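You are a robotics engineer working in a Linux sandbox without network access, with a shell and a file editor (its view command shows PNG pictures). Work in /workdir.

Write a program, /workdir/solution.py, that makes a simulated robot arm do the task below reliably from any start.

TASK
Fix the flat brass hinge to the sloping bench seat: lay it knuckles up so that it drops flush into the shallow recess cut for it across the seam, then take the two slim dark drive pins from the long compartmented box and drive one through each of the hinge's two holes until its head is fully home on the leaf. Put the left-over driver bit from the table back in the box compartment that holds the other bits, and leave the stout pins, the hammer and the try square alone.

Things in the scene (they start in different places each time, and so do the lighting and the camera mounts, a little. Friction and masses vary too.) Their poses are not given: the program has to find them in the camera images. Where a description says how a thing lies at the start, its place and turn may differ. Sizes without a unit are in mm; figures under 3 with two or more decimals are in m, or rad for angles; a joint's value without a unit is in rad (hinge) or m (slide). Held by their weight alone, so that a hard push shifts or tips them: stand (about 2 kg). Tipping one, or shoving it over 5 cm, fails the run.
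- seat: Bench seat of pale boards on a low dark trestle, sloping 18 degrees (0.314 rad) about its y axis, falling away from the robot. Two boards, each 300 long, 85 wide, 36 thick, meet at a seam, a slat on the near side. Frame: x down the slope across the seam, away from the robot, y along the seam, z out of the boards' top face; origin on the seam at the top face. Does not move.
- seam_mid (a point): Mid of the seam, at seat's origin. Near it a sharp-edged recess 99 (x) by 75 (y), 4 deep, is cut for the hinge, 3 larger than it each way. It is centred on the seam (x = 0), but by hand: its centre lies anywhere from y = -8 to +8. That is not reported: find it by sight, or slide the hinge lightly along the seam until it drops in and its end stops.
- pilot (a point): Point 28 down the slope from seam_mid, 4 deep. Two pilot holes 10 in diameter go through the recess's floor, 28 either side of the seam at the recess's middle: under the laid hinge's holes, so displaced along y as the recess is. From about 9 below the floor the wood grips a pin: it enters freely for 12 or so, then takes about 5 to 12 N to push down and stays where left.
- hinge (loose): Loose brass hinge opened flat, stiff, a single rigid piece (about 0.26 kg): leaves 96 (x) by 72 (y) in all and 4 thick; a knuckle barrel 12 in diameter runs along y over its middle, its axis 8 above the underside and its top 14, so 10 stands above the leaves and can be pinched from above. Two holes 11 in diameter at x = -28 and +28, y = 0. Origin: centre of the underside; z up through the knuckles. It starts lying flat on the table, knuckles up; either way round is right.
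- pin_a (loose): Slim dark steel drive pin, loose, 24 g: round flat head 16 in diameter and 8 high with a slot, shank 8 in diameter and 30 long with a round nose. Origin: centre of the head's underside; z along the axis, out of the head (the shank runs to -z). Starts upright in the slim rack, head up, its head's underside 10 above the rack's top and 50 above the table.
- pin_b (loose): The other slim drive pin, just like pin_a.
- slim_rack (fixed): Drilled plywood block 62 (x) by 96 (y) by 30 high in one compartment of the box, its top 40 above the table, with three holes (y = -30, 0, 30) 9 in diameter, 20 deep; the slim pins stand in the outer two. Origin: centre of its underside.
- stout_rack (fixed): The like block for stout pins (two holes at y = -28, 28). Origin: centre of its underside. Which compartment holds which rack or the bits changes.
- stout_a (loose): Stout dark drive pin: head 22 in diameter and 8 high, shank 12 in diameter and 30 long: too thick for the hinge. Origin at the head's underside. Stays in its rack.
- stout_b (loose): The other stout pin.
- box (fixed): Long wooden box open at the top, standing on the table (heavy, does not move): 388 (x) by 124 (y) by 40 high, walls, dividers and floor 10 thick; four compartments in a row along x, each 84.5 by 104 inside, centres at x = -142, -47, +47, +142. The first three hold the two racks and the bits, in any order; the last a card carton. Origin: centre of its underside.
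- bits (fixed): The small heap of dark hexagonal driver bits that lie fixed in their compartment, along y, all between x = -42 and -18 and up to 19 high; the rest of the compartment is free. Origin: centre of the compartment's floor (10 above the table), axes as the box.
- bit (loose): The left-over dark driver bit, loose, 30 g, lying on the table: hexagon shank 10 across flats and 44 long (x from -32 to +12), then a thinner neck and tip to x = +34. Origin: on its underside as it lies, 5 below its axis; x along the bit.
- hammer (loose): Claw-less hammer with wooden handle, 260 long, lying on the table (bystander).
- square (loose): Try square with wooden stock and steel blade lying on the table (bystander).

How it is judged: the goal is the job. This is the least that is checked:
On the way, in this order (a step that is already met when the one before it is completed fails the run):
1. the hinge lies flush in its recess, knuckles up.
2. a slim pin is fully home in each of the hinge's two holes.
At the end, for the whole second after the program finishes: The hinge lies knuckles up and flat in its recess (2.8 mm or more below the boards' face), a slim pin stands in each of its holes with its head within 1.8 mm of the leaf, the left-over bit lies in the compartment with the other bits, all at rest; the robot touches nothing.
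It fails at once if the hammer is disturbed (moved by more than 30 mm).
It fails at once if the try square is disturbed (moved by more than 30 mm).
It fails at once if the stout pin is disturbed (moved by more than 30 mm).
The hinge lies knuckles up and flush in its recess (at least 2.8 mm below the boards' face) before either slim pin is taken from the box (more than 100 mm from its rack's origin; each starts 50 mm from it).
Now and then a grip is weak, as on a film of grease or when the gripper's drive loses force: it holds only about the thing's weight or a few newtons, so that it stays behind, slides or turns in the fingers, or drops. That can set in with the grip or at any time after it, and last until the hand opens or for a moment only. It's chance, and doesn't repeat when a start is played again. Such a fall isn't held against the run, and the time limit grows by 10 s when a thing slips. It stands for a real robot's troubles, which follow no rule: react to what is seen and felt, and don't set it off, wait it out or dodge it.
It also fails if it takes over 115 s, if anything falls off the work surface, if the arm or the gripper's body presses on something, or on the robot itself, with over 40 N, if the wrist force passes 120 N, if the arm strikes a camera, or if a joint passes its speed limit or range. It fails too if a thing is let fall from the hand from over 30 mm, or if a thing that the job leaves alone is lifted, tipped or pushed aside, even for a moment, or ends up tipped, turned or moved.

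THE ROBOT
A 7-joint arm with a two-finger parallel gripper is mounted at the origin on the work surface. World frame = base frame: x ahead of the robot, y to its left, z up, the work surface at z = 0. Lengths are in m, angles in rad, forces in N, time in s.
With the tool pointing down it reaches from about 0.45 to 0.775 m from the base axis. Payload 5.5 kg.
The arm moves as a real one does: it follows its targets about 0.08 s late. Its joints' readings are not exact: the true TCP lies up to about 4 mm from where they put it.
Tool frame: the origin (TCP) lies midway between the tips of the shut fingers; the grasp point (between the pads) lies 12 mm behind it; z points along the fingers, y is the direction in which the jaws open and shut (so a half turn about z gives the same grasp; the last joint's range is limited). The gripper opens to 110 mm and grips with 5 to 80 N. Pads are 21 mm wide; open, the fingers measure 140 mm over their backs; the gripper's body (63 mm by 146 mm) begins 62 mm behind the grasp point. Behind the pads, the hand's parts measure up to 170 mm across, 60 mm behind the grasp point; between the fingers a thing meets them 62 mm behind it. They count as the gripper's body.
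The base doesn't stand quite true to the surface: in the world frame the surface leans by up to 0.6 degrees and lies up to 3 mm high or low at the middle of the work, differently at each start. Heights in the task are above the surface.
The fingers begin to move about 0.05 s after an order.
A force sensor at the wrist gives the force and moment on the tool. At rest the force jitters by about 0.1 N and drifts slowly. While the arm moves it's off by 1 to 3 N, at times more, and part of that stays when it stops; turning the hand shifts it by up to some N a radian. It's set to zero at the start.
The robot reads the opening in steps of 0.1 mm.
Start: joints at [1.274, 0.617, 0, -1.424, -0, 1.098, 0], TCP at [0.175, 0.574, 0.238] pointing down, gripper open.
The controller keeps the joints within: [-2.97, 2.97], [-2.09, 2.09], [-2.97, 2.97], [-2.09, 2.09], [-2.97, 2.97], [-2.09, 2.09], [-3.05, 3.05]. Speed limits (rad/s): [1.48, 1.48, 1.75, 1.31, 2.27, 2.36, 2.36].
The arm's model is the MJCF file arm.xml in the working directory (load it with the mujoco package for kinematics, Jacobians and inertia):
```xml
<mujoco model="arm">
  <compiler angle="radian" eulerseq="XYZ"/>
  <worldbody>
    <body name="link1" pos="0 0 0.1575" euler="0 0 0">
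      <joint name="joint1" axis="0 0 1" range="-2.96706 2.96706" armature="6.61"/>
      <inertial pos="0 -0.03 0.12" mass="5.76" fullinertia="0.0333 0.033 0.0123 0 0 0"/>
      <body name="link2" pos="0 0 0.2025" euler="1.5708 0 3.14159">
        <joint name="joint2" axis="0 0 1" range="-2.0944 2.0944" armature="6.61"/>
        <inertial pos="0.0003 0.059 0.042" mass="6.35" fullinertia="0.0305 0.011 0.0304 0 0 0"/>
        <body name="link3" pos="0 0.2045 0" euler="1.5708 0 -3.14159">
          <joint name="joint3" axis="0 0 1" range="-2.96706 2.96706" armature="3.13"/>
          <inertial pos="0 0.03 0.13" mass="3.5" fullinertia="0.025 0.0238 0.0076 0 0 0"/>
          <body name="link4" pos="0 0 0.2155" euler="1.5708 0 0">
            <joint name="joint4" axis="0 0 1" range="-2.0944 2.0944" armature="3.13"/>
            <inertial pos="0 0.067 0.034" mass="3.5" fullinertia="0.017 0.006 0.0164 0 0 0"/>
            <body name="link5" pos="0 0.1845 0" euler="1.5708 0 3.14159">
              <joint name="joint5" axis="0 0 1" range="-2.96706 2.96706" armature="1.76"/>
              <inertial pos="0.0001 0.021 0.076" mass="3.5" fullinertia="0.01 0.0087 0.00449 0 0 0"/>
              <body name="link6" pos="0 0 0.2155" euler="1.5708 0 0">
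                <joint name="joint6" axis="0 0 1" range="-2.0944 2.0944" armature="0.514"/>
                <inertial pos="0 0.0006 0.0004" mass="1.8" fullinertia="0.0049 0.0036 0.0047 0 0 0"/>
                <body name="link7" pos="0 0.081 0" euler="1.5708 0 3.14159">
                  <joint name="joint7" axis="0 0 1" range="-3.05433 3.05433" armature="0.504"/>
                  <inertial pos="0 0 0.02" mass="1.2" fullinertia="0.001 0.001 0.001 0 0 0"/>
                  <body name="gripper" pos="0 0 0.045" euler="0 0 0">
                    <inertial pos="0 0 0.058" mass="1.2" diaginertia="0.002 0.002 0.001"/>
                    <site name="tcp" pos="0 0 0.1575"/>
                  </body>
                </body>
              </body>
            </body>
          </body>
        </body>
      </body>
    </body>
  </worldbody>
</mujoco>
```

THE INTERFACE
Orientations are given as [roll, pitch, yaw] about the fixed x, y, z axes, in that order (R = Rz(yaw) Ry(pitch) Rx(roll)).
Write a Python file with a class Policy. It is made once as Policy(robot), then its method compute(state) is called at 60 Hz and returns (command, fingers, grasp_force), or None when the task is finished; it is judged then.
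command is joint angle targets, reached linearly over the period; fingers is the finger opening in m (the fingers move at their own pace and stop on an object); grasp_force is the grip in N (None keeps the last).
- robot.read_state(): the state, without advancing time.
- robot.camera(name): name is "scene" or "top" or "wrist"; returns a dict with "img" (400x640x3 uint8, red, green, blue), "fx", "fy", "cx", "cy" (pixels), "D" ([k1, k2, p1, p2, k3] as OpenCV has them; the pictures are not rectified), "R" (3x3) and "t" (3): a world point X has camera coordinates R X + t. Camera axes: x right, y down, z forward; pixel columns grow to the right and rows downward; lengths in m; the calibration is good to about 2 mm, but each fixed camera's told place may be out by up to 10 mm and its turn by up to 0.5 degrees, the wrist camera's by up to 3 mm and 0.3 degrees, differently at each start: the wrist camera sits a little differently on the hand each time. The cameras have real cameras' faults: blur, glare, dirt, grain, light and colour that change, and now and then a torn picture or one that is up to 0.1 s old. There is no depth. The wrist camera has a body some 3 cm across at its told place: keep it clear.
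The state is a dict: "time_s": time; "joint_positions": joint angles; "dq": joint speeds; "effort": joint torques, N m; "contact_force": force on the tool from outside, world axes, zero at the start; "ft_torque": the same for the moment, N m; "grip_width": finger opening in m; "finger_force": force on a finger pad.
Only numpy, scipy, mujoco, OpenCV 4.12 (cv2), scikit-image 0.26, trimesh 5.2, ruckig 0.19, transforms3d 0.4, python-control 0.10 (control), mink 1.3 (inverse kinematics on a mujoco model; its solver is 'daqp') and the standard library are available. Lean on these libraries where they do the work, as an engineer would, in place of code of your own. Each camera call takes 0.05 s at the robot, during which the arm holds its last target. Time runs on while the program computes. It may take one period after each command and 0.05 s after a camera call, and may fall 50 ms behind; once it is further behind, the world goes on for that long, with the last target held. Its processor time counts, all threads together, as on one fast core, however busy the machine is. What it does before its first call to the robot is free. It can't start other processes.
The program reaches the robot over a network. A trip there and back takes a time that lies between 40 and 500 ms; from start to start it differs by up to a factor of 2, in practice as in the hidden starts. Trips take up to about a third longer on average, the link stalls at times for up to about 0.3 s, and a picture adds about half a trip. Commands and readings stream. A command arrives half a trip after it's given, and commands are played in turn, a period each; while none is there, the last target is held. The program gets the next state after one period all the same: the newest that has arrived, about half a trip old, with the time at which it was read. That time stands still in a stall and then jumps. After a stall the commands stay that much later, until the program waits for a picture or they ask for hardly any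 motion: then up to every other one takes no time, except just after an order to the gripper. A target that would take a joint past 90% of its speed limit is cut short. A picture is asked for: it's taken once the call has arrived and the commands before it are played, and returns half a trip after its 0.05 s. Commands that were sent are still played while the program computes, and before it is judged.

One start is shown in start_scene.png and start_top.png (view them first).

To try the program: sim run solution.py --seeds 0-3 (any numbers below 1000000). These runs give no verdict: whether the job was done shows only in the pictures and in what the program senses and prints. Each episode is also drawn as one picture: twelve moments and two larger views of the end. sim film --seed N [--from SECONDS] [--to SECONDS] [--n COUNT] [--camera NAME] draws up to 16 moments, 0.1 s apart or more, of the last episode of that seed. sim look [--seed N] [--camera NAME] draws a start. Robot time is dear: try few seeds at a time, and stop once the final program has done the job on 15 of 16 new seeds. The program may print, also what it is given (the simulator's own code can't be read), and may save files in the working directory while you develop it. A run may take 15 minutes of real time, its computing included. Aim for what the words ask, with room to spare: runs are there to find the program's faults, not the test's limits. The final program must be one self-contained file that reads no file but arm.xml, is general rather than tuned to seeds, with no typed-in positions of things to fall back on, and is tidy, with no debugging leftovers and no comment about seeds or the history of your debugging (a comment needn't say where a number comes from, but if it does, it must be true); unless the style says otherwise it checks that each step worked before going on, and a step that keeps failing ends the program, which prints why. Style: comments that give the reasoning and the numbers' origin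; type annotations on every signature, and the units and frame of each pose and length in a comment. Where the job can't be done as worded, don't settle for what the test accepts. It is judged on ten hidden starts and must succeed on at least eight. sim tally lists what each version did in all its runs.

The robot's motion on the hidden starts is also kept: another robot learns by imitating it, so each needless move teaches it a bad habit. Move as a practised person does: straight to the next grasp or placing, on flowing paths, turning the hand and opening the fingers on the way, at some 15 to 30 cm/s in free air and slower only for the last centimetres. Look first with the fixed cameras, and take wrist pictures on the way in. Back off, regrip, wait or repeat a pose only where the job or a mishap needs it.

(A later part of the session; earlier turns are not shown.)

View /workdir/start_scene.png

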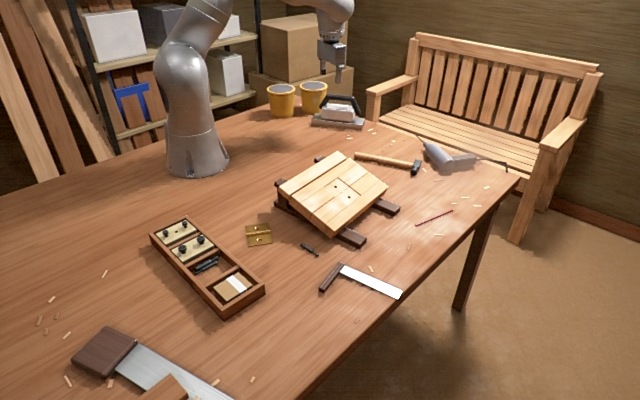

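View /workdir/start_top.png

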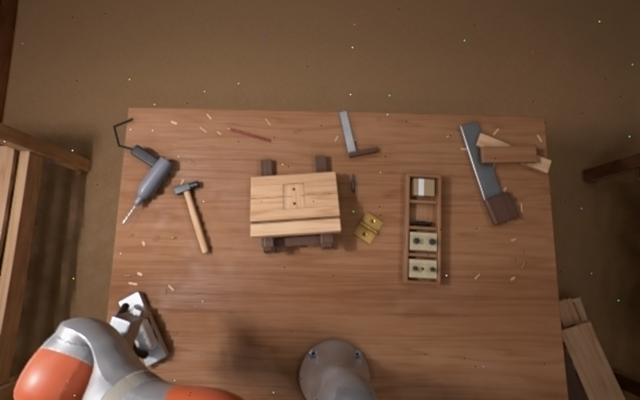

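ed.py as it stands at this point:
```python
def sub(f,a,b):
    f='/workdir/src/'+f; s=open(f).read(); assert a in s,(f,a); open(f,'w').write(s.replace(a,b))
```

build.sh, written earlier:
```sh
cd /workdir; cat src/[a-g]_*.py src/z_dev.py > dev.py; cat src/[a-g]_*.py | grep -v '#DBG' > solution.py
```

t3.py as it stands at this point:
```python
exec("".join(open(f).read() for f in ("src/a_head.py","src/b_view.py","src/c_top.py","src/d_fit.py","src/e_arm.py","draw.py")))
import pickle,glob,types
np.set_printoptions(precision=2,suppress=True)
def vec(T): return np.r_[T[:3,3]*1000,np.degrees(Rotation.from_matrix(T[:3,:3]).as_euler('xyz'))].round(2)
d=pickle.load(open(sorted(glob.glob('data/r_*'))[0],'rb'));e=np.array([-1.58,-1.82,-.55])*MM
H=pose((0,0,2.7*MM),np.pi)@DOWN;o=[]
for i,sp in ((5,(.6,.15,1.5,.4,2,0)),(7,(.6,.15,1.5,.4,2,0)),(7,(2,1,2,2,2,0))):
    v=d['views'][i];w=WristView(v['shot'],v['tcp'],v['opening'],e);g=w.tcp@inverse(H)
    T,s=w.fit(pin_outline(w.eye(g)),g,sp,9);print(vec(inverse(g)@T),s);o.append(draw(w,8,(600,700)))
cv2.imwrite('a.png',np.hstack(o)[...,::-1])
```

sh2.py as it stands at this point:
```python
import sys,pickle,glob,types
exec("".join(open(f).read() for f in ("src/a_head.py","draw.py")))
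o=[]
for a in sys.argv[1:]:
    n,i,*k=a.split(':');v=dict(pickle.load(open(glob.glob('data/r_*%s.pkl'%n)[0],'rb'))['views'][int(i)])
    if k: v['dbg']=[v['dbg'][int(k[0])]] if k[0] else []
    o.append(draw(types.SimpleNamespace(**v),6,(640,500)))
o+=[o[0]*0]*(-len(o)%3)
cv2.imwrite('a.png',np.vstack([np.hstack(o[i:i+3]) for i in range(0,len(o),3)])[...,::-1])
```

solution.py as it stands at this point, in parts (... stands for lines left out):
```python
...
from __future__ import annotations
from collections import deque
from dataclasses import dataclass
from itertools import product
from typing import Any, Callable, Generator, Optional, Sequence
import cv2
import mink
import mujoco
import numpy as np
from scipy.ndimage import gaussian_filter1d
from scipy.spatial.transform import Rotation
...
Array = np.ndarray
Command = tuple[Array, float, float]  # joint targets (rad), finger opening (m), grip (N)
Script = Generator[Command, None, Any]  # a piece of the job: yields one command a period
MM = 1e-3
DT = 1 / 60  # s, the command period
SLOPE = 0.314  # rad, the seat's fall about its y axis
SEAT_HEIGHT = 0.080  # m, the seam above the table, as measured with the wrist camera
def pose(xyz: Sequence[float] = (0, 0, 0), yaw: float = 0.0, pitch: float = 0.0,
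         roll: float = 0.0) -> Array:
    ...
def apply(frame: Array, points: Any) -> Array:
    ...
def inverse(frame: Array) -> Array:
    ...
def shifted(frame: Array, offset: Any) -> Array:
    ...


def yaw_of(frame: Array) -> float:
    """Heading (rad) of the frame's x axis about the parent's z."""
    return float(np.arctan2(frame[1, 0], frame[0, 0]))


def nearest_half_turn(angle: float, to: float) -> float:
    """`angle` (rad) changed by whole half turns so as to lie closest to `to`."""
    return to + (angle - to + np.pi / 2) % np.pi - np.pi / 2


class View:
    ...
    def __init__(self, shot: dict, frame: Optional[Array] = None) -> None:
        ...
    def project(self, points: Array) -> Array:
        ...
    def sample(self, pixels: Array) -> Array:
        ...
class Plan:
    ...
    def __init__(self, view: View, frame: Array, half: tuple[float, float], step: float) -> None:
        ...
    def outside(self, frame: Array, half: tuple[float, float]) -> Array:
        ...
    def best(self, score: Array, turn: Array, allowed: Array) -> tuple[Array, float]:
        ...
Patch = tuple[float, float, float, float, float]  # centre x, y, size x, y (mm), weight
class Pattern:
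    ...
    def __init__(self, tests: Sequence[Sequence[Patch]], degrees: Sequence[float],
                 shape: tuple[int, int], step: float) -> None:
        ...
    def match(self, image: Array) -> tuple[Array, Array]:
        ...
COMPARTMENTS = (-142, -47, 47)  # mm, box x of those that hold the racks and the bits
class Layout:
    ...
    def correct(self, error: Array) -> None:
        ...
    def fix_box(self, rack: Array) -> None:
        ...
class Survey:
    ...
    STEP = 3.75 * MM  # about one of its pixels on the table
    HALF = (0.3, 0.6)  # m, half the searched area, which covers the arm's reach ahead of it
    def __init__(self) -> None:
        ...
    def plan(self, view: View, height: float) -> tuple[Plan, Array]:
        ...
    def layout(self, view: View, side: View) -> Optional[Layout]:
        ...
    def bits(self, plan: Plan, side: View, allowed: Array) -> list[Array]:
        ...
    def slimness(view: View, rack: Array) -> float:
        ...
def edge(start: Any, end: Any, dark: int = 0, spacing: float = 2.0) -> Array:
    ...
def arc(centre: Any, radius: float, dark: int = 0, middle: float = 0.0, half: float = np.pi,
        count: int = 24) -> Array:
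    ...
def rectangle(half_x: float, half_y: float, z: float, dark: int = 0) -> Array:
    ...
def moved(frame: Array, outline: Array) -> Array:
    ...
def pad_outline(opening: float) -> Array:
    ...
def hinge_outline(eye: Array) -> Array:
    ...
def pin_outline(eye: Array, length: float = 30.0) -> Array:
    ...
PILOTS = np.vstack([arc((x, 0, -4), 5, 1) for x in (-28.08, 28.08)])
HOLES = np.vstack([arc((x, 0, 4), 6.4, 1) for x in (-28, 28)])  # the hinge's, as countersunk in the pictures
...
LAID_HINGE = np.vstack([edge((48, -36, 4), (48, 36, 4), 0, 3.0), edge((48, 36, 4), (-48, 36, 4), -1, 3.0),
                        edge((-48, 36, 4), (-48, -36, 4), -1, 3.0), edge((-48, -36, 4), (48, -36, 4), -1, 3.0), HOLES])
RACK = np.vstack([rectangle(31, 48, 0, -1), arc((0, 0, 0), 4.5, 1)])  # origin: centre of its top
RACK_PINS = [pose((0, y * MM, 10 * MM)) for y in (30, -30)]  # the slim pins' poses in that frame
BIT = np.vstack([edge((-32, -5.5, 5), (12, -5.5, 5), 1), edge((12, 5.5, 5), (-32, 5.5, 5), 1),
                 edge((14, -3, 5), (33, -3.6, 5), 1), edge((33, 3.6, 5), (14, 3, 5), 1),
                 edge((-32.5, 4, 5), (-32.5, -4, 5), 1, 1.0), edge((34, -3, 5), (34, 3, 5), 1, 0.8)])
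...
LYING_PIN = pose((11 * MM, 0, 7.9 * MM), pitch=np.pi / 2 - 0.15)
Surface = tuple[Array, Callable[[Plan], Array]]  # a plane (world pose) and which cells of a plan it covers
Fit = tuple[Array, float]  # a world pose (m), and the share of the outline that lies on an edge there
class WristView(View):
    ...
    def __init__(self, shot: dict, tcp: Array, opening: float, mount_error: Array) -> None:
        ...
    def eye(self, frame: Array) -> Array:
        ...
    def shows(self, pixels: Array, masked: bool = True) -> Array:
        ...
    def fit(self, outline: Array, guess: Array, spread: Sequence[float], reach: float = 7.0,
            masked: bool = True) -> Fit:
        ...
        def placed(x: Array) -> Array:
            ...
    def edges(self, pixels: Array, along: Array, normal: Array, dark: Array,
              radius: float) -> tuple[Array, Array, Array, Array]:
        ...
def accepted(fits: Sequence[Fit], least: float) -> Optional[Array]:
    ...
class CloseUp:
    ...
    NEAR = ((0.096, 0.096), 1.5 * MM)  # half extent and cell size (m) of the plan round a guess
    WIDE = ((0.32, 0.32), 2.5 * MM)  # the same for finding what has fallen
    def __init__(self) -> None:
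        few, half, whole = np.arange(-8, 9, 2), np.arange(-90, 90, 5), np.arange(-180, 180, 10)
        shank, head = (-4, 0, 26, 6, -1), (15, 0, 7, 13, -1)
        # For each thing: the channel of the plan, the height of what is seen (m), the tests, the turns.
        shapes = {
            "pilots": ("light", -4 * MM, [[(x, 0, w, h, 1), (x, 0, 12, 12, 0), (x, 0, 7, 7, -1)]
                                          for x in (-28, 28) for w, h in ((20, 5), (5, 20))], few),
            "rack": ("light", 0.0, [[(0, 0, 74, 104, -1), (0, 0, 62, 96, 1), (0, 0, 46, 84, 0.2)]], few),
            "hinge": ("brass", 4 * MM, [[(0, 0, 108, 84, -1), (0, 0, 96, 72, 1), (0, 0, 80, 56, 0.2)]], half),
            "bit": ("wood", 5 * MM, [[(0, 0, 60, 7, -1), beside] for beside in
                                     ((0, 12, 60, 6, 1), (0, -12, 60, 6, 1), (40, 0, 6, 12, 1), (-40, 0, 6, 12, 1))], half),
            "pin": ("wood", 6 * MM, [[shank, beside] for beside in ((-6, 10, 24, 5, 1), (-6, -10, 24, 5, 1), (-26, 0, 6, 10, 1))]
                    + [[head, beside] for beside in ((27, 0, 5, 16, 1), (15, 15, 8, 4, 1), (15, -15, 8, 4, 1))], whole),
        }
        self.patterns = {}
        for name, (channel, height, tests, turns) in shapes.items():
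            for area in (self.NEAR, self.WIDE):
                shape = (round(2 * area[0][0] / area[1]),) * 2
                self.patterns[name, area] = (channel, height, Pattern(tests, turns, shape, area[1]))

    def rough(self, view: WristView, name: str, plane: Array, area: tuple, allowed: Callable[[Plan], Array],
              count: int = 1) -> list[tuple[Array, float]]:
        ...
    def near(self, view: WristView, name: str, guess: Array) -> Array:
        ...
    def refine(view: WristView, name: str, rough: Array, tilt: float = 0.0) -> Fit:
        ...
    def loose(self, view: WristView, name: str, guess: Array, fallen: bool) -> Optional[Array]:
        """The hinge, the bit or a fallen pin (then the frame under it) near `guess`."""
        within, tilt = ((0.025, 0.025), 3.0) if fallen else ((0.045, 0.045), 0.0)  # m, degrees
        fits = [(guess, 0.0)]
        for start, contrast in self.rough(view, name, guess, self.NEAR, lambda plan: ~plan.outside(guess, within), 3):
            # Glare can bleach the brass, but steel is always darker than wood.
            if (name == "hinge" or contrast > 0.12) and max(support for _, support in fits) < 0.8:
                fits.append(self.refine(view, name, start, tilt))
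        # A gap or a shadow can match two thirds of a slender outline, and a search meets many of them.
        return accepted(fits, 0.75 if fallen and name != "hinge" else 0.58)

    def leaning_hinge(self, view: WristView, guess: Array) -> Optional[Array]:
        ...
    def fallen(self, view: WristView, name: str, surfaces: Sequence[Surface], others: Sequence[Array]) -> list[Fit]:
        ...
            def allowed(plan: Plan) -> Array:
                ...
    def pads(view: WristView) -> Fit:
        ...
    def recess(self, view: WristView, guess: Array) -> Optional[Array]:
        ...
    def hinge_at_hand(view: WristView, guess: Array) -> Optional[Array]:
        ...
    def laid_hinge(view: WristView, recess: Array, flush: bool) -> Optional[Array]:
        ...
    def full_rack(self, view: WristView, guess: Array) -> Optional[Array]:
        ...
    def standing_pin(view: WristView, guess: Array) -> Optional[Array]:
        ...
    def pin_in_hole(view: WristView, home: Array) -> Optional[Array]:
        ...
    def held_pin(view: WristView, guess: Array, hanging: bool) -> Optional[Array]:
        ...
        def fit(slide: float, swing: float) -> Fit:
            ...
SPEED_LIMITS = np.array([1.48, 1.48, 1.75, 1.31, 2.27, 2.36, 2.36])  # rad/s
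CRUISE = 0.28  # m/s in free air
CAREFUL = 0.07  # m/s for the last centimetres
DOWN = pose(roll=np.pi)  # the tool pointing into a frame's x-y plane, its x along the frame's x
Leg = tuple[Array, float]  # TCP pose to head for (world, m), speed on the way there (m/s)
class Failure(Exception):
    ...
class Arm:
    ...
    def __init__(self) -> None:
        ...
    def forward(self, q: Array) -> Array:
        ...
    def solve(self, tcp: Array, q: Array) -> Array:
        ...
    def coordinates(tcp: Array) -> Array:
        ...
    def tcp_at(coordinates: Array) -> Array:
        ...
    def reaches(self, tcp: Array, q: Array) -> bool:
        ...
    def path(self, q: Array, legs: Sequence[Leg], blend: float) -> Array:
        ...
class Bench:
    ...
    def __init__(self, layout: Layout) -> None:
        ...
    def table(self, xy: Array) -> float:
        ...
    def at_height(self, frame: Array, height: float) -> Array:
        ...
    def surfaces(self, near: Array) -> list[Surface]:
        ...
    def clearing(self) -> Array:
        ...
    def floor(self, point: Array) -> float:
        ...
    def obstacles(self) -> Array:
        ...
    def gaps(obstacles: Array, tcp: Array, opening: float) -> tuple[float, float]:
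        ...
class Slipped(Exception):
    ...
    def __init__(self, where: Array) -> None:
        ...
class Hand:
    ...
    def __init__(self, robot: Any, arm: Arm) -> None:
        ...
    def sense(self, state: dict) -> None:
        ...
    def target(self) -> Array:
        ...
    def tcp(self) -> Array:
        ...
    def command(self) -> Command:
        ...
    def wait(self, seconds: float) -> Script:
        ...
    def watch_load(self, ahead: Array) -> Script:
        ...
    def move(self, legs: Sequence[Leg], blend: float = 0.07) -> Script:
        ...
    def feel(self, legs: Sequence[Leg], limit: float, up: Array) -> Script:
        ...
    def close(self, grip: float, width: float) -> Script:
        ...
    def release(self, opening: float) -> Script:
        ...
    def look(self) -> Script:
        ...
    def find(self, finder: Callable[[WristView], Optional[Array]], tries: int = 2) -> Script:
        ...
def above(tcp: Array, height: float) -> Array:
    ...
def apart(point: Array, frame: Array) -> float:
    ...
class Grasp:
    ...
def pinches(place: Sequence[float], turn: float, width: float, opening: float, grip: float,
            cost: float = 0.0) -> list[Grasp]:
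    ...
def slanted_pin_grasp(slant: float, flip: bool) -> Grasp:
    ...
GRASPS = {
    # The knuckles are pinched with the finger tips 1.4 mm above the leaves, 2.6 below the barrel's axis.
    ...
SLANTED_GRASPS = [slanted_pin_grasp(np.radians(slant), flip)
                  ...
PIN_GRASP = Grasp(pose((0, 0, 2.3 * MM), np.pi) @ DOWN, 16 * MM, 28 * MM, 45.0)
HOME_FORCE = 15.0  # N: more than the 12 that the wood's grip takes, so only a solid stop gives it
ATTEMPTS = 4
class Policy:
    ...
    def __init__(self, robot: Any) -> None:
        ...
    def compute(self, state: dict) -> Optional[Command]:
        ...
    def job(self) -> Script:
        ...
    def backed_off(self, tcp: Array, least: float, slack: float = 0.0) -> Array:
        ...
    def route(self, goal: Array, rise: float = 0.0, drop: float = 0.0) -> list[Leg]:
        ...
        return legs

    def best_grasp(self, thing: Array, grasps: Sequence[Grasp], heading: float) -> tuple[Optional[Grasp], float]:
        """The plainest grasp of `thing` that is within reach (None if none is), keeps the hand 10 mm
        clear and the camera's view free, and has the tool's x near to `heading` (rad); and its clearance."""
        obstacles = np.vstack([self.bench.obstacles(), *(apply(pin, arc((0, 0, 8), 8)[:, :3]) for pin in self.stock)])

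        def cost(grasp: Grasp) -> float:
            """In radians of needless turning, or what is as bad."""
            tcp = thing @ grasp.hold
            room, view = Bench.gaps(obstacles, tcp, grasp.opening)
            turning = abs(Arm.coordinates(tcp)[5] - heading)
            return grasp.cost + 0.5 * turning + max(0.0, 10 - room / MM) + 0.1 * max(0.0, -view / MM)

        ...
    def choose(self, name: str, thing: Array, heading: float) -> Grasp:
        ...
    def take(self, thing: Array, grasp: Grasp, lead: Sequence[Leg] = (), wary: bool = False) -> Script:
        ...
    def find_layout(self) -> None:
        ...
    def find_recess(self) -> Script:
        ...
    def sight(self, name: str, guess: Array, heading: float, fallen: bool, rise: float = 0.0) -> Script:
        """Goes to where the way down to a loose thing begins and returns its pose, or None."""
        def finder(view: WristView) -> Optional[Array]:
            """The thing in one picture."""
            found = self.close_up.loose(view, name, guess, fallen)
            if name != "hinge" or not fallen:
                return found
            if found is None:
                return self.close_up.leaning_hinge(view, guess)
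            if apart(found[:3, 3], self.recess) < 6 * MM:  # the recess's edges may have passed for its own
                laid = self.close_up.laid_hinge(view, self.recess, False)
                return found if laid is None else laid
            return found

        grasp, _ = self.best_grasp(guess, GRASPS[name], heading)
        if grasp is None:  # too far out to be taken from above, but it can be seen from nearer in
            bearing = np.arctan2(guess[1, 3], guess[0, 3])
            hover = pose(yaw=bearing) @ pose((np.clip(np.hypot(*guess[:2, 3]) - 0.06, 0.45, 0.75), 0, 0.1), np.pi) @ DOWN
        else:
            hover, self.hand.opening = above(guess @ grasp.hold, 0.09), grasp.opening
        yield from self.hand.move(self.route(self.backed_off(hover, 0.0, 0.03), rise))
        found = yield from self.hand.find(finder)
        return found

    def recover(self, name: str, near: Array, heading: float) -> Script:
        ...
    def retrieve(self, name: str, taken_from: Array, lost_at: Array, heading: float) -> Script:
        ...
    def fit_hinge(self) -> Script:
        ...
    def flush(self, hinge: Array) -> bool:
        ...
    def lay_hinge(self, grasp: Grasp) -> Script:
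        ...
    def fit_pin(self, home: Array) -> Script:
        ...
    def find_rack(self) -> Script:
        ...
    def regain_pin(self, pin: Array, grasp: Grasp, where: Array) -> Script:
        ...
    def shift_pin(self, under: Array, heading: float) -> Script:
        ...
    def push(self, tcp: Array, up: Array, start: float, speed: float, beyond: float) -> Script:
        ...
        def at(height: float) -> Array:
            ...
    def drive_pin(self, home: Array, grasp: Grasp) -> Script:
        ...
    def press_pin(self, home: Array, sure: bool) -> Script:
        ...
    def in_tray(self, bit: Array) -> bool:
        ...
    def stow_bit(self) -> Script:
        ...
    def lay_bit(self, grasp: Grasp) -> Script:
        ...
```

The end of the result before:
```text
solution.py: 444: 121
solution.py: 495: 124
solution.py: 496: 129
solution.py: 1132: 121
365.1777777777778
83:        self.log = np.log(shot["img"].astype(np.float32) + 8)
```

```bash
cd /workdir && for n in 444 495 496 1132; do sed -n ${n}p solution.py; done; sim run dev.py --seeds 40-43 | grep -v -E "fit (standing_pin|recess|full_rack|laid|held_pin|hinge_at)|near"
```

```text
        return placed(x), float(np.sum((np.abs(miss[0]) < 0.9) & (weight[0] > 0.2)) / max(len(part), 0.6 * len(outline)))
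                                     ((0, 12, 60, 6, 1), (0, -12, 60, 6, 1), (40, 0, 6, 12, 1), (-40, 0, 6, 12, 1))], half),
            "pin": ("wood", 6 * MM, [[shank, beside] for beside in ((-6, 10, 24, 5, 1), (-6, -10, 24, 5, 1), (-26, 0, 6, 10, 1))]
            hover = pose(yaw=bearing) @ pose((np.clip(np.hypot(*guess[:2, 3]) - 0.06, 0.45, 0.75), 0, 0.1), np.pi) @ DOWN
seed 40: ran (44.85 s, 0.36 s of it while the program computed)
  peaks (forces smoothed over 0.04 s; joint_speed as a share of its limit): {'wrist_N': 36.74, 'joint_speed': 0.7}
  printed:
    data/r_1799219560321.pkl
    3.7 mount [-0.75 -1.85 -2.79] 0.98 recess [622.97 269.78  74.4 ]
    3.7 grasp 0.0 0.012 [73.8  72.82]
         fit loose [0.0, 0.8]
    6.3 sight hinge (array([503.86, -97.69,   0.15,   0.  ,   0.  , -26.49]), array([11.74, 13.54,  5.75,  0.  ,  0.  , -1.49]))
    6.3 grasp 0.0 0.012 [79.4  73.36]
    10.6 held hinge [-0.32 -0.08 -0.31 -0.47 -0.01 -0.05]
    12.0 met 0.03769727202034564
    12.7 flush [ 0.98 -0.   -3.69 -0.15  0.11  0.15] 0.5013774002227138
    16.2 rack [-0.78  0.09 -1.11  0.    0.   -0.26] [-5.6   0.15  1.15]
    21.1 held pin [-0.08 -0.12 -0.62  0.04  1.04  0.  ] hinge [ 0.31 -0.2 ]
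    24.1 push -0.8202971880653683
    32.1 held pin [-0.54 -0.1  -0.87  0.05  1.07  0.  ] hinge [1.46 0.05]
    35.0 push -0.4827282035579504
    35.2 grasp 0.0 0.01 [ 59.17 131.17]
         fit loose [0.0, 0.89]
    37.6 sight bit (array([709.37, -34.29,  -2.2 ,   0.  ,   0.  , -39.41]), array([2.53, 1.66, 0.1 , 0.  , 0.  , 0.59]))
    37.6 grasp 0.0 0.01 [ 60.43 132.43]
         fit <lambda> [0.91]
    43.4 stowed [0.26 0.69 0.08 0.   0.   0.27]
    Done: hinge laid, both pins home, bit put away.
seed 41: ran (42.68 s, 0.22 s of it while the program computed)
  peaks (forces smoothed over 0.04 s; joint_speed as a share of its limit): {'wrist_N': 32.69, 'joint_speed': 0.7}
  printed:
    data/r_1799219561237.pkl
    3.8 mount [1.34 0.15 0.79] 1.0 recess [560.87 154.53  76.73]
    3.8 grasp 0.56 0.012 [10.66 53.2 ]
         fit loose [0.0, 0.84]
    5.9 sight hinge (array([465.77, -65.16,   0.62,   0.  ,   0.  ,  26.66]), array([ 5.31, -8.17,  3.89,  0.  ,  0.  ,  1.66]))
    5.9 grasp 1.12 0.012 [15.74 47.22]
    9.8 held hinge [-0.1   0.07 -0.1  -0.54  0.21  0.1 ]
    11.2 met None
    11.9 flush [ 1.44 -0.45 -3.94 -0.15 -0.04  0.18] 0.19399354292033166
    14.6 rack [1.15 1.82 1.73 0.   0.   0.63] [-3.27  0.62  3.17]
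    18.5 held pin [-0.08 -0.09 -0.47  0.35  0.19  0.  ] hinge [ 1.71 -0.16]
    21.2 push -0.420868191755213
    27.7 held pin [-0.08 -0.06 -0.16  0.03  0.29  0.  ] hinge [ 2.09 -0.18]
    30.4 push -0.3759984788228706
    30.6 grasp 4.18 0.066 [12.37  3.11]
         fit loose [0.0, 0.85]
    33.1 sight bit (array([587.62,  -8.45,  -0.5 ,   0.  ,   0.  ,  -1.11]), array([-5.65,  4.21,  0.08,  0.  ,  0.  , -1.11]))
    33.1 grasp 4.18 0.066 [7.79 0.44]
         fit <lambda> [0.97]
    41.2 stowed [ 0.81  0.11 -0.08  0.    0.   -0.21]
    Done: hinge laid, both pins home, bit put away.
seed 42: ran (45.32 s, 0.26 s of it while the program computed)
  peaks (forces smoothed over 0.04 s; joint_speed as a share of its limit): {'wrist_N': 29.98, 'joint_speed': 0.65}
  printed:
    data/r_1799219560857.pkl
    3.6 mount [-0.56 -1.01 -0.79] 1.0 recess [575.3  184.1   77.97]
    3.6 grasp 0.0 0.012 [69.84 69.08]
         fit loose [0.0, 0.92]
    5.7 sight hinge (array([ 533.1 , -107.71,   -1.3 ,    0.  ,    0.  ,  -14.35]), array([-0.66,  4.78,  0.74,  0.  ,  0.  ,  0.65]))
    5.7 grasp 0.0 0.012 [69.4 69.6]
    At 7.7 s the load slipped from the fingers.
    7.7 grasp 0.0 0.012 [69.4 69.6]
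         fit loose [0.0, 0.89]
    8.7 sight hinge (array([ 533.29, -107.78,   -1.23,    0.8 ,    0.07,  -14.3 ]), array([ 0.2 , -0.02,  0.06,  0.8 ,  0.07,  0.04]))
    8.7 flush [  29.31 -295.17  -72.45    2.19  -17.87   -5.3 ] -52.41472836670861
    8.7 grasp 0.0 0.012 [71.11 69.24]
    13.7 held hinge [-0.03  0.97 -0.79 -0.    0.22  0.1 ]
    15.2 met None
    15.8 flush [ 1.17 -0.16 -4.35  0.25  0.09  0.09] -0.12149222671395332
    18.9 rack [ 0.75  4.2  -0.49  0.    0.   -0.07] [-2.03 -1.3  -1.48]
    23.2 held pin [-0.57 -0.09 -0.64  0.5   0.3  -0.  ] hinge [ 1.8  -0.33]
    26.0 push -0.6741066459069627
    33.1 held pin [-0.62 -0.12 -0.48  0.1   0.4  -0.  ] hinge [ 2.18 -0.13]
    35.6 push 0.25221617199766927
    35.8 grasp 0.0 0.01 [50.   66.84]
         fit loose [0.0, 0.75, 0.4, 0.39]
    38.2 sight bit (array([668.77, -92.68,  -1.47,   0.  ,   0.  , -49.39]), array([2.82, 3.4 , 0.06, 0.  , 0.  , 0.61]))
    38.2 grasp 0.0 0.01 [51.14 67.15]
         fit <lambda> [0.74]
    43.9 stowed [ 0.2   0.49  0.01  0.    0.   -0.15]
    Done: hinge laid, both pins home, bit put away.
seed 43: ran (40.36 s, 0.32 s of it while the program computed)
  peaks (forces smoothed over 0.04 s; joint_speed as a share of its limit): {'wrist_N': 35.37, 'joint_speed': 0.61}
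  printed:
    data/r_1799219560309.pkl
    3.5 mount [ 1.9   0.11 -0.84] 1.0 recess [508.63 156.93  77.23]
    3.5 grasp 0.0 0.012 [31.13 99.92]
         fit loose [0.0, 0.87]
    5.6 sight hinge (array([468.1 , -86.97,  -0.06,   0.  ,   0.  ,   2.74]), array([ 6.43, -5.05,  2.71,  0.  ,  0.  , -2.26]))
    5.6 grasp 0.0 0.012 [ 35.06 104.31]
    9.3 held hinge [ 0.03  0.64  0.16  0.22 -0.24 -0.12]
    10.7 met None
    11.4 flush [ 1.44 -0.19 -3.73  0.02 -0.    0.09] 0.28212359776195095
    14.3 rack [-3.49  1.31  0.57  0.    0.   -0.53] [-2.77 -0.06  1.59]
    18.5 held pin [-0.58 -0.06 -0.49  0.34  0.27  0.  ] hinge [ 1.94 -0.1 ]
    21.1 push -0.18336911336389974
    28.0 held pin [-0.22 -0.12  0.18  0.13  0.06  0.  ] hinge [ 2.19 -0.22]
    30.5 push 0.495848768803595
    30.7 grasp 0.0 0.01 [ 54.85 126.85]
         fit loose [0.0, 0.84]
    33.0 sight bit (array([709.97, -73.26,  -0.59,   0.  ,   0.  , -16.72]), array([ 2.2 , -0.58,  0.11,  0.  ,  0.  ,  3.28]))
    33.0 grasp 0.0 0.01 [ 51.88 123.88]
         fit <lambda> [0.93]
    38.9 stowed [ 2.25 -0.62  0.18  0.    0.   -0.09]
    Done: hinge laid, both pins home, bit put away.
seed 40 drawn, picture: /workdir/pics/film_38_40.png
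seed 41 drawn, picture: /workdir/pics/film_38_41.png
seed 42 drawn, picture: /workdir/pics/film_38_42.png
seed 43 drawn, picture: /workdir/pics/film_38_43.png
4 run
```

```bash
cd /workdir && cat > p10.py <<'E'
from ed import sub
sub('d_fit.py','''        # A gap or a shadow can match two thirds of a slender outline, and a search meets many of them.
        return accepted(fits, 0.75 if fallen and name != "hinge" else 0.58)
''','''        # A dark gap or a shadow can match two thirds of a pin's small outline.
        return accepted(fits, 0.75 if name == "pin" else 0.58)
''')
sub('d_fit.py','''        return placed(x), float(np.sum((np.abs(miss[0]) < 0.9) & (weight[0] > 0.2)) / max(len(part), 0.6 * len(outline)))
''','''        hits = np.sum((np.abs(miss[0]) < 0.9) & (weight[0] > 0.2))
        return placed(x), float(hits / max(len(part), 0.6 * len(outline)))
''')
s=open('src/d_fit.py').read()
a=s.index('            "bit": ("wood"');b=s.index('        }\n        self.patterns')
s=s[:a]+'''            "bit": ("wood", 5 * MM, [[(0, 0, 60, 7, -1), beside] for beside in by_bit], half),
            "pin": ("wood", 6 * MM, [*product([shank], by_shank), *product([head], by_head)], whole),
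'''+s[b:]
s=s.replace('''        shank, head = (-4, 0, 26, 6, -1), (15, 0, 7, 13, -1)
''','''        # Steel has to be darker than the wood on every side of it.
        shank, head = (-4, 0, 26, 6, -1), (15, 0, 7, 13, -1)
        by_shank = [(-6, 10, 24, 5, 1), (-6, -10, 24, 5, 1), (-26, 0, 6, 10, 1)]
        by_head = [(27, 0, 5, 16, 1), (15, 15, 8, 4, 1), (15, -15, 8, 4, 1)]
        by_bit = [(0, 12, 60, 6, 1), (0, -12, 60, 6, 1), (40, 0, 6, 12, 1), (-40, 0, 6, 12, 1)]
''')
open('src/d_fit.py','w').write(s)
sub('g_job.py','''            bearing = np.arctan2(guess[1, 3], guess[0, 3])
            hover = pose(yaw=bearing) @ pose((np.clip(np.hypot(*guess[:2, 3]) - 0.06, 0.45, 0.75), 0, 0.1), np.pi) @ DOWN
''','''            bearing, radius = np.arctan2(guess[1, 3], guess[0, 3]), np.hypot(*guess[:2, 3]) - 0.06
            hover = pose(yaw=bearing) @ pose((np.clip(radius, 0.45, 0.75), 0, 0.1), np.pi) @ DOWN
''')
sub('g_job.py','''        def cost(grasp: Grasp) -> float:''','''        def cost(grasp: Grasp) -> float:''')
E
python p10.py && sh build.sh && awk 'length>120{print FILENAME": "FNR": "length}' solution.py
python - <<'E'
import ast,re
s=open('/workdir/solution.py').read();t=ast.parse(s)
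for n in ast.walk(t):
    if isinstance(n,ast.FunctionDef):
        if n.returns is None or any(a.annotation is None and a.arg!='self' for a in n.args.args): print('annot',n.name)
        if not ast.get_docstring(n): print('nodoc',n.name,n.lineno)
names=[n.name for n in ast.walk(t) if isinstance(n,(ast.FunctionDef,ast.ClassDef))]+[a.asname or a.name for n in ast.walk(t) if isinstance(n,(ast.Import,ast.ImportFrom)) for a in n.names]+[n.id for n in ast.walk(t) if isinstance(n,ast.Name) and isinstance(n.ctx,ast.Store)]
for x in set(names):
    if len(re.findall(r'\b'+x+r'\b',s))<2: print('unused',x)
print(repr(s[-60:])); print(re.findall(r'\n{4,}',s))
E
grep -n -B3 -A1 "^class \|^def above\|^SPEED_L\|^COMPART\|^# An outline" solution.py | head -120
```

View /workdir/pics/film_38_41.png

```text
nodoc __init__ 76
nodoc __init__ 197
nodoc __init__ 486
nodoc __init__ 656
nodoc __init__ 744
nodoc __init__ 823
nodoc __init__ 831
nodoc __init__ 994
unused annotations
unused compute
unused nearest_half_turn
unused Policy
'(view, "bit", spot)], 0.45))\n        return bit is not None\n'
[]
70-    return to + (angle - to + np.pi / 2) % np.pi - np.pi / 2
71-
72-
73:class View:
74-    """One picture with its lens model and `frame`, the camera's pose in the world (m)."""
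--
101-                         borderMode=cv2.BORDER_REPLICATE)
102-
103-
104:class Plan:
105-    """A picture redrawn to scale on the x-y plane of `frame` (world), rows along x."""
--
130-Patch = tuple[float, float, float, float, float]  # centre x, y, size x, y (mm), weight
131-
132-
133:class Pattern:
134-    """A flat pattern of light and dark, ready to be matched at several turns to a Plan."""
--
164-        return best, turn
165-
166-
167:COMPARTMENTS = (-142, -47, 47)  # mm, box x of those that hold the racks and the bits
168-
169-
170-@dataclass
171:class Layout:
172-    """Where things are: world poses (m), with the axes that the task gives."""
--
188-        self.box, self.tray, self.racks = change @ self.box, change @ self.tray, [change @ r for r in self.racks]
189-
190-
191:class Survey:
192-    """Finds everything to within about 2 cm in a picture from the top camera."""
--
272-        return float(dark[10:22, 25:36].max() - 2 * np.maximum(dark, 0).mean())
273-
274-
275:# An outline is rows of: point (m), unit tangent (both in the thing's frame), and which side of the
276-# edge is the darker: +1 the left as the camera sees it (inside an anticlockwise loop), -1 the right,
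--
371-Fit = tuple[Array, float]  # a world pose (m), and the share of the outline that lies on an edge there
372-
373-
374:class WristView(View):
375-    """A picture from the wrist camera, which knows where the hand hides the scene."""
--
476-    return found if support >= least else None
477-
478-
479:class CloseUp:
480-    """Finds things in wrist pictures to a fraction of a millimetre, given roughly where they are.
--
638-        return accepted(fits, 0.5)
639-
640-
641:SPEED_LIMITS = np.array([1.48, 1.48, 1.75, 1.31, 2.27, 2.36, 2.36])  # rad/s
642-CRUISE = 0.28  # m/s in free air
--
646-Leg = tuple[Array, float]  # TCP pose to head for (world, m), speed on the way there (m/s)
647-
648-
649:class Failure(Exception):
650-    """The job cannot go on; the message says why."""
651-
652-
653:class Arm:
654-    """Kinematics and path planning."""
--
738-                         for j in np.array(joints).T], 1)
739-
740-
741:class Bench:
742-    """What stands on the table, for keeping the hand clear of it."""
--
817-        return min(gaps[:-1]), gaps[-1]
818-
819-
820:class Slipped(Exception):
821-    """The fingers have closed on nothing: what they held has gone."""
--
825-        self.where = where  # the TCP's place (world, m) when that showed
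826-
827-
828:class Hand:
829-    """The robot's basic moves. Each is a Script, so that the job reads from top to bottom."""
--
930-        return None
931-
932-
933:def above(tcp: Array, height: float) -> Array:
934-    """A TCP pose (world) drawn back along the tool by `height` (m)."""
--
941-
942-
943-@dataclass
944:class Grasp:
945-    """A way to take hold of a thing."""
--
988-ATTEMPTS = 4
989-
990-
991:class Policy:
992-    """The job, step by step. Poses are in the world frame and lengths in m unless it says otherwise."""
```

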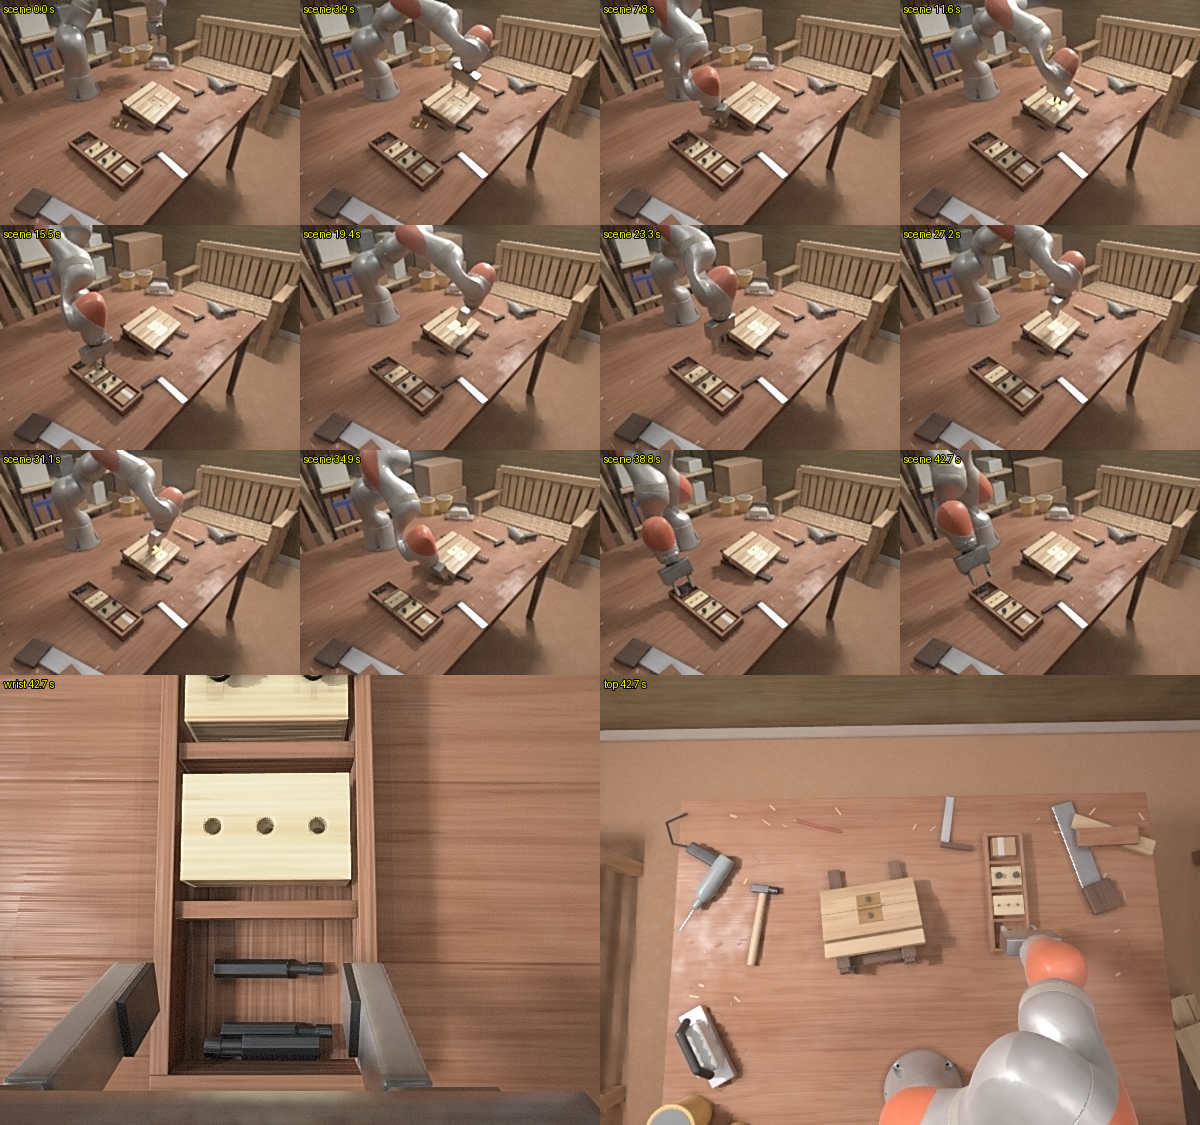

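```bash
cd /workdir && python - <<'E'
s=open('src/a_head.py').read();s=s[:s.index('def nearest_half_turn')];open('src/a_head.py','w').write(s)
E
sh build.sh; md5sum solution.py; sim run solution.py --seeds 100-103
```

```text
0ac58467393e9ca9b8355f7a6503bf73  solution.py
seed 100: ran (41.36 s, 0.17 s of it while the program computed)
  peaks (forces smoothed over 0.04 s; joint_speed as a share of its limit): {'wrist_N': 29.13, 'joint_speed': 0.7}
  printed:
    Done: hinge laid, both pins home, bit put away.
seed 101: ran (47.8 s, 0.23 s of it while the program computed)
  peaks (forces smoothed over 0.04 s; joint_speed as a share of its limit): {'wrist_N': 29.56, 'joint_speed': 0.7}
  printed:
    At 8.8 s the load slipped from the fingers.
    Done: hinge laid, both pins home, bit put away.
seed 102: ran (40.13 s)
  peaks (forces smoothed over 0.04 s; joint_speed as a share of its limit): {'wrist_N': 32.29, 'joint_speed': 0.64}
  printed:
    Done: hinge laid, both pins home, bit put away.
seed 103: ran (42.01 s, 0.15 s of it while the program computed)
  peaks (forces smoothed over 0.04 s; joint_speed as a share of its limit): {'wrist_N': 32.86, 'joint_speed': 0.69}
  printed:
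    Done: hinge laid, both pins home, bit put away.
seed 100 drawn, picture: /workdir/pics/film_42_100.png
seed 101 drawn, picture: /workdir/pics/film_42_101.png
seed 102 drawn, picture: /workdir/pics/film_42_102.png
seed 103 drawn, picture: /workdir/pics/film_42_103.png
4 run
```

```bash
cd /workdir && cat > ends.py <<'E'
import sys,glob,cv2,numpy as np,os
o=[]
for s in sys.argv[1:]:
    f=max(glob.glob('pics/film_*_%s.png'%s),key=os.path.getmtime);im=cv2.imread(f)[675:]
    top=cv2.resize(im[110:330,720:1080],None,fx=2.045,fy=2.045,interpolation=cv2.INTER_CUBIC)[:450]
    x=np.hstack([im[:450,150:500],top[:450]]);cv2.putText(x,s,(5,40),0,1,(0,255,0),2);o.append(x)
cv2.imwrite('a.png',np.vstack([np.hstack(o[i:i+2]) for i in range(0,len(o),2)]))
E
python ends.py 100 101 102 103; sim run solution.py --seeds 104-107
```

View /workdir/a.png

```text
seed 104: ran (42.99 s, 0.06 s of it while the program computed)
  peaks (forces smoothed over 0.04 s; joint_speed as a share of its limit): {'wrist_N': 31.97, 'joint_speed': 0.7}
  printed:
    Pressing the pin home.
    Done: hinge laid, both pins home, bit put away.
seed 105: ran (41.08 s, 0.12 s of it while the program computed)
  peaks (forces smoothed over 0.04 s; joint_speed as a share of its limit): {'wrist_N': 31.51, 'joint_speed': 0.64}
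  printed:
    Done: hinge laid, both pins home, bit put away.
seed 106: ran (41.16 s)
  peaks (forces smoothed over 0.04 s; joint_speed as a share of its limit): {'wrist_N': 41.14, 'joint_speed': 0.57}
  printed:
    Done: hinge laid, both pins home, bit put away.
seed 107: ran (51.06 s, 0.07 s of it while the program computed)
  peaks (forces smoothed over 0.04 s; joint_speed as a share of its limit): {'wrist_N': 25.65, 'joint_speed': 0.7}
  printed:
    At 17.5 s the load slipped from the fingers.
    At 20.1 s the load slipped from the fingers.
    Pressing the pin home.
    Done: hinge laid, both pins home, bit put away.
seed 104 drawn, picture: /workdir/pics/film_46_104.png
seed 105 drawn, picture: /workdir/pics/film_46_105.png
seed 106 drawn, picture: /workdir/pics/film_46_106.png
seed 107 drawn, picture: /workdir/pics/film_46_107.png
4 run
```

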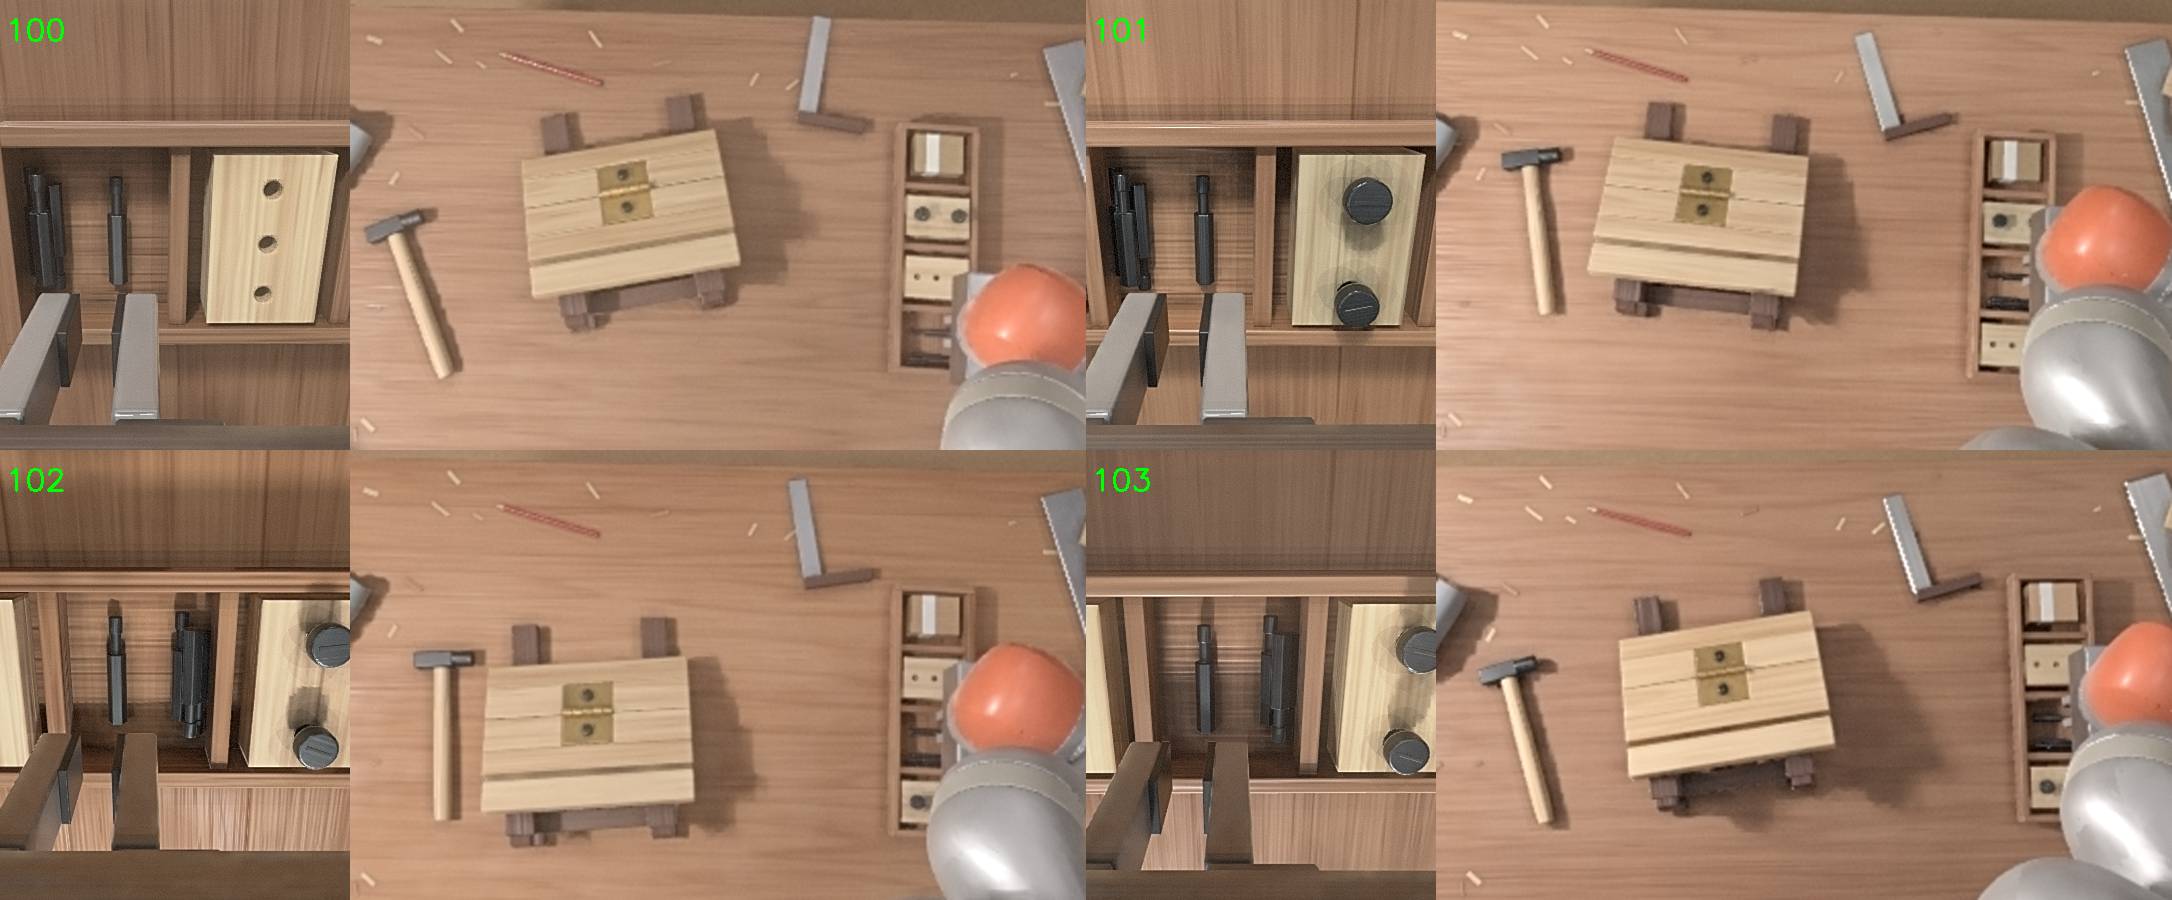

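```bash
cd /workdir && python ends.py 104 105 106 107; sim film --seed 107 --from 15 --to 42 --n 16 --camera wrist; sim run solution.py --seeds 108-111
```

View /workdir/a.png

```text
picture: /workdir/pics/part_3_107.png
seed 108: ran (41.76 s, 0.05 s of it while the program computed)
  peaks (forces smoothed over 0.04 s; joint_speed as a share of its limit): {'wrist_N': 30.6, 'joint_speed': 0.7}
  printed:
    Done: hinge laid, both pins home, bit put away.
seed 109: ran (42.28 s, 0.18 s of it while the program computed)
  peaks (forces smoothed over 0.04 s; joint_speed as a share of its limit): {'wrist_N': 35.86, 'joint_speed': 0.69}
  printed:
    Done: hinge laid, both pins home, bit put away.
seed 110: ran (43.53 s)
  peaks (forces smoothed over 0.04 s; joint_speed as a share of its limit): {'wrist_N': 28.38, 'joint_speed': 0.7}
  printed:
    At 26.0 s the load slipped from the fingers.
    Done: hinge laid, both pins home, bit put away.
seed 111: ran (41.68 s, 0.13 s of it while the program computed)
  peaks (forces smoothed over 0.04 s; joint_speed as a share of its limit): {'wrist_N': 34.07, 'joint_speed': 0.64}
  printed:
    Done: hinge laid, both pins home, bit put away.
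seed 108 drawn, picture: /workdir/pics/film_50_108.png
seed 109 drawn, picture: /workdir/pics/film_50_109.png
seed 110 drawn, picture: /workdir/pics/film_50_110.png
seed 111 drawn, picture: /workdir/pics/film_50_111.png
4 run
```

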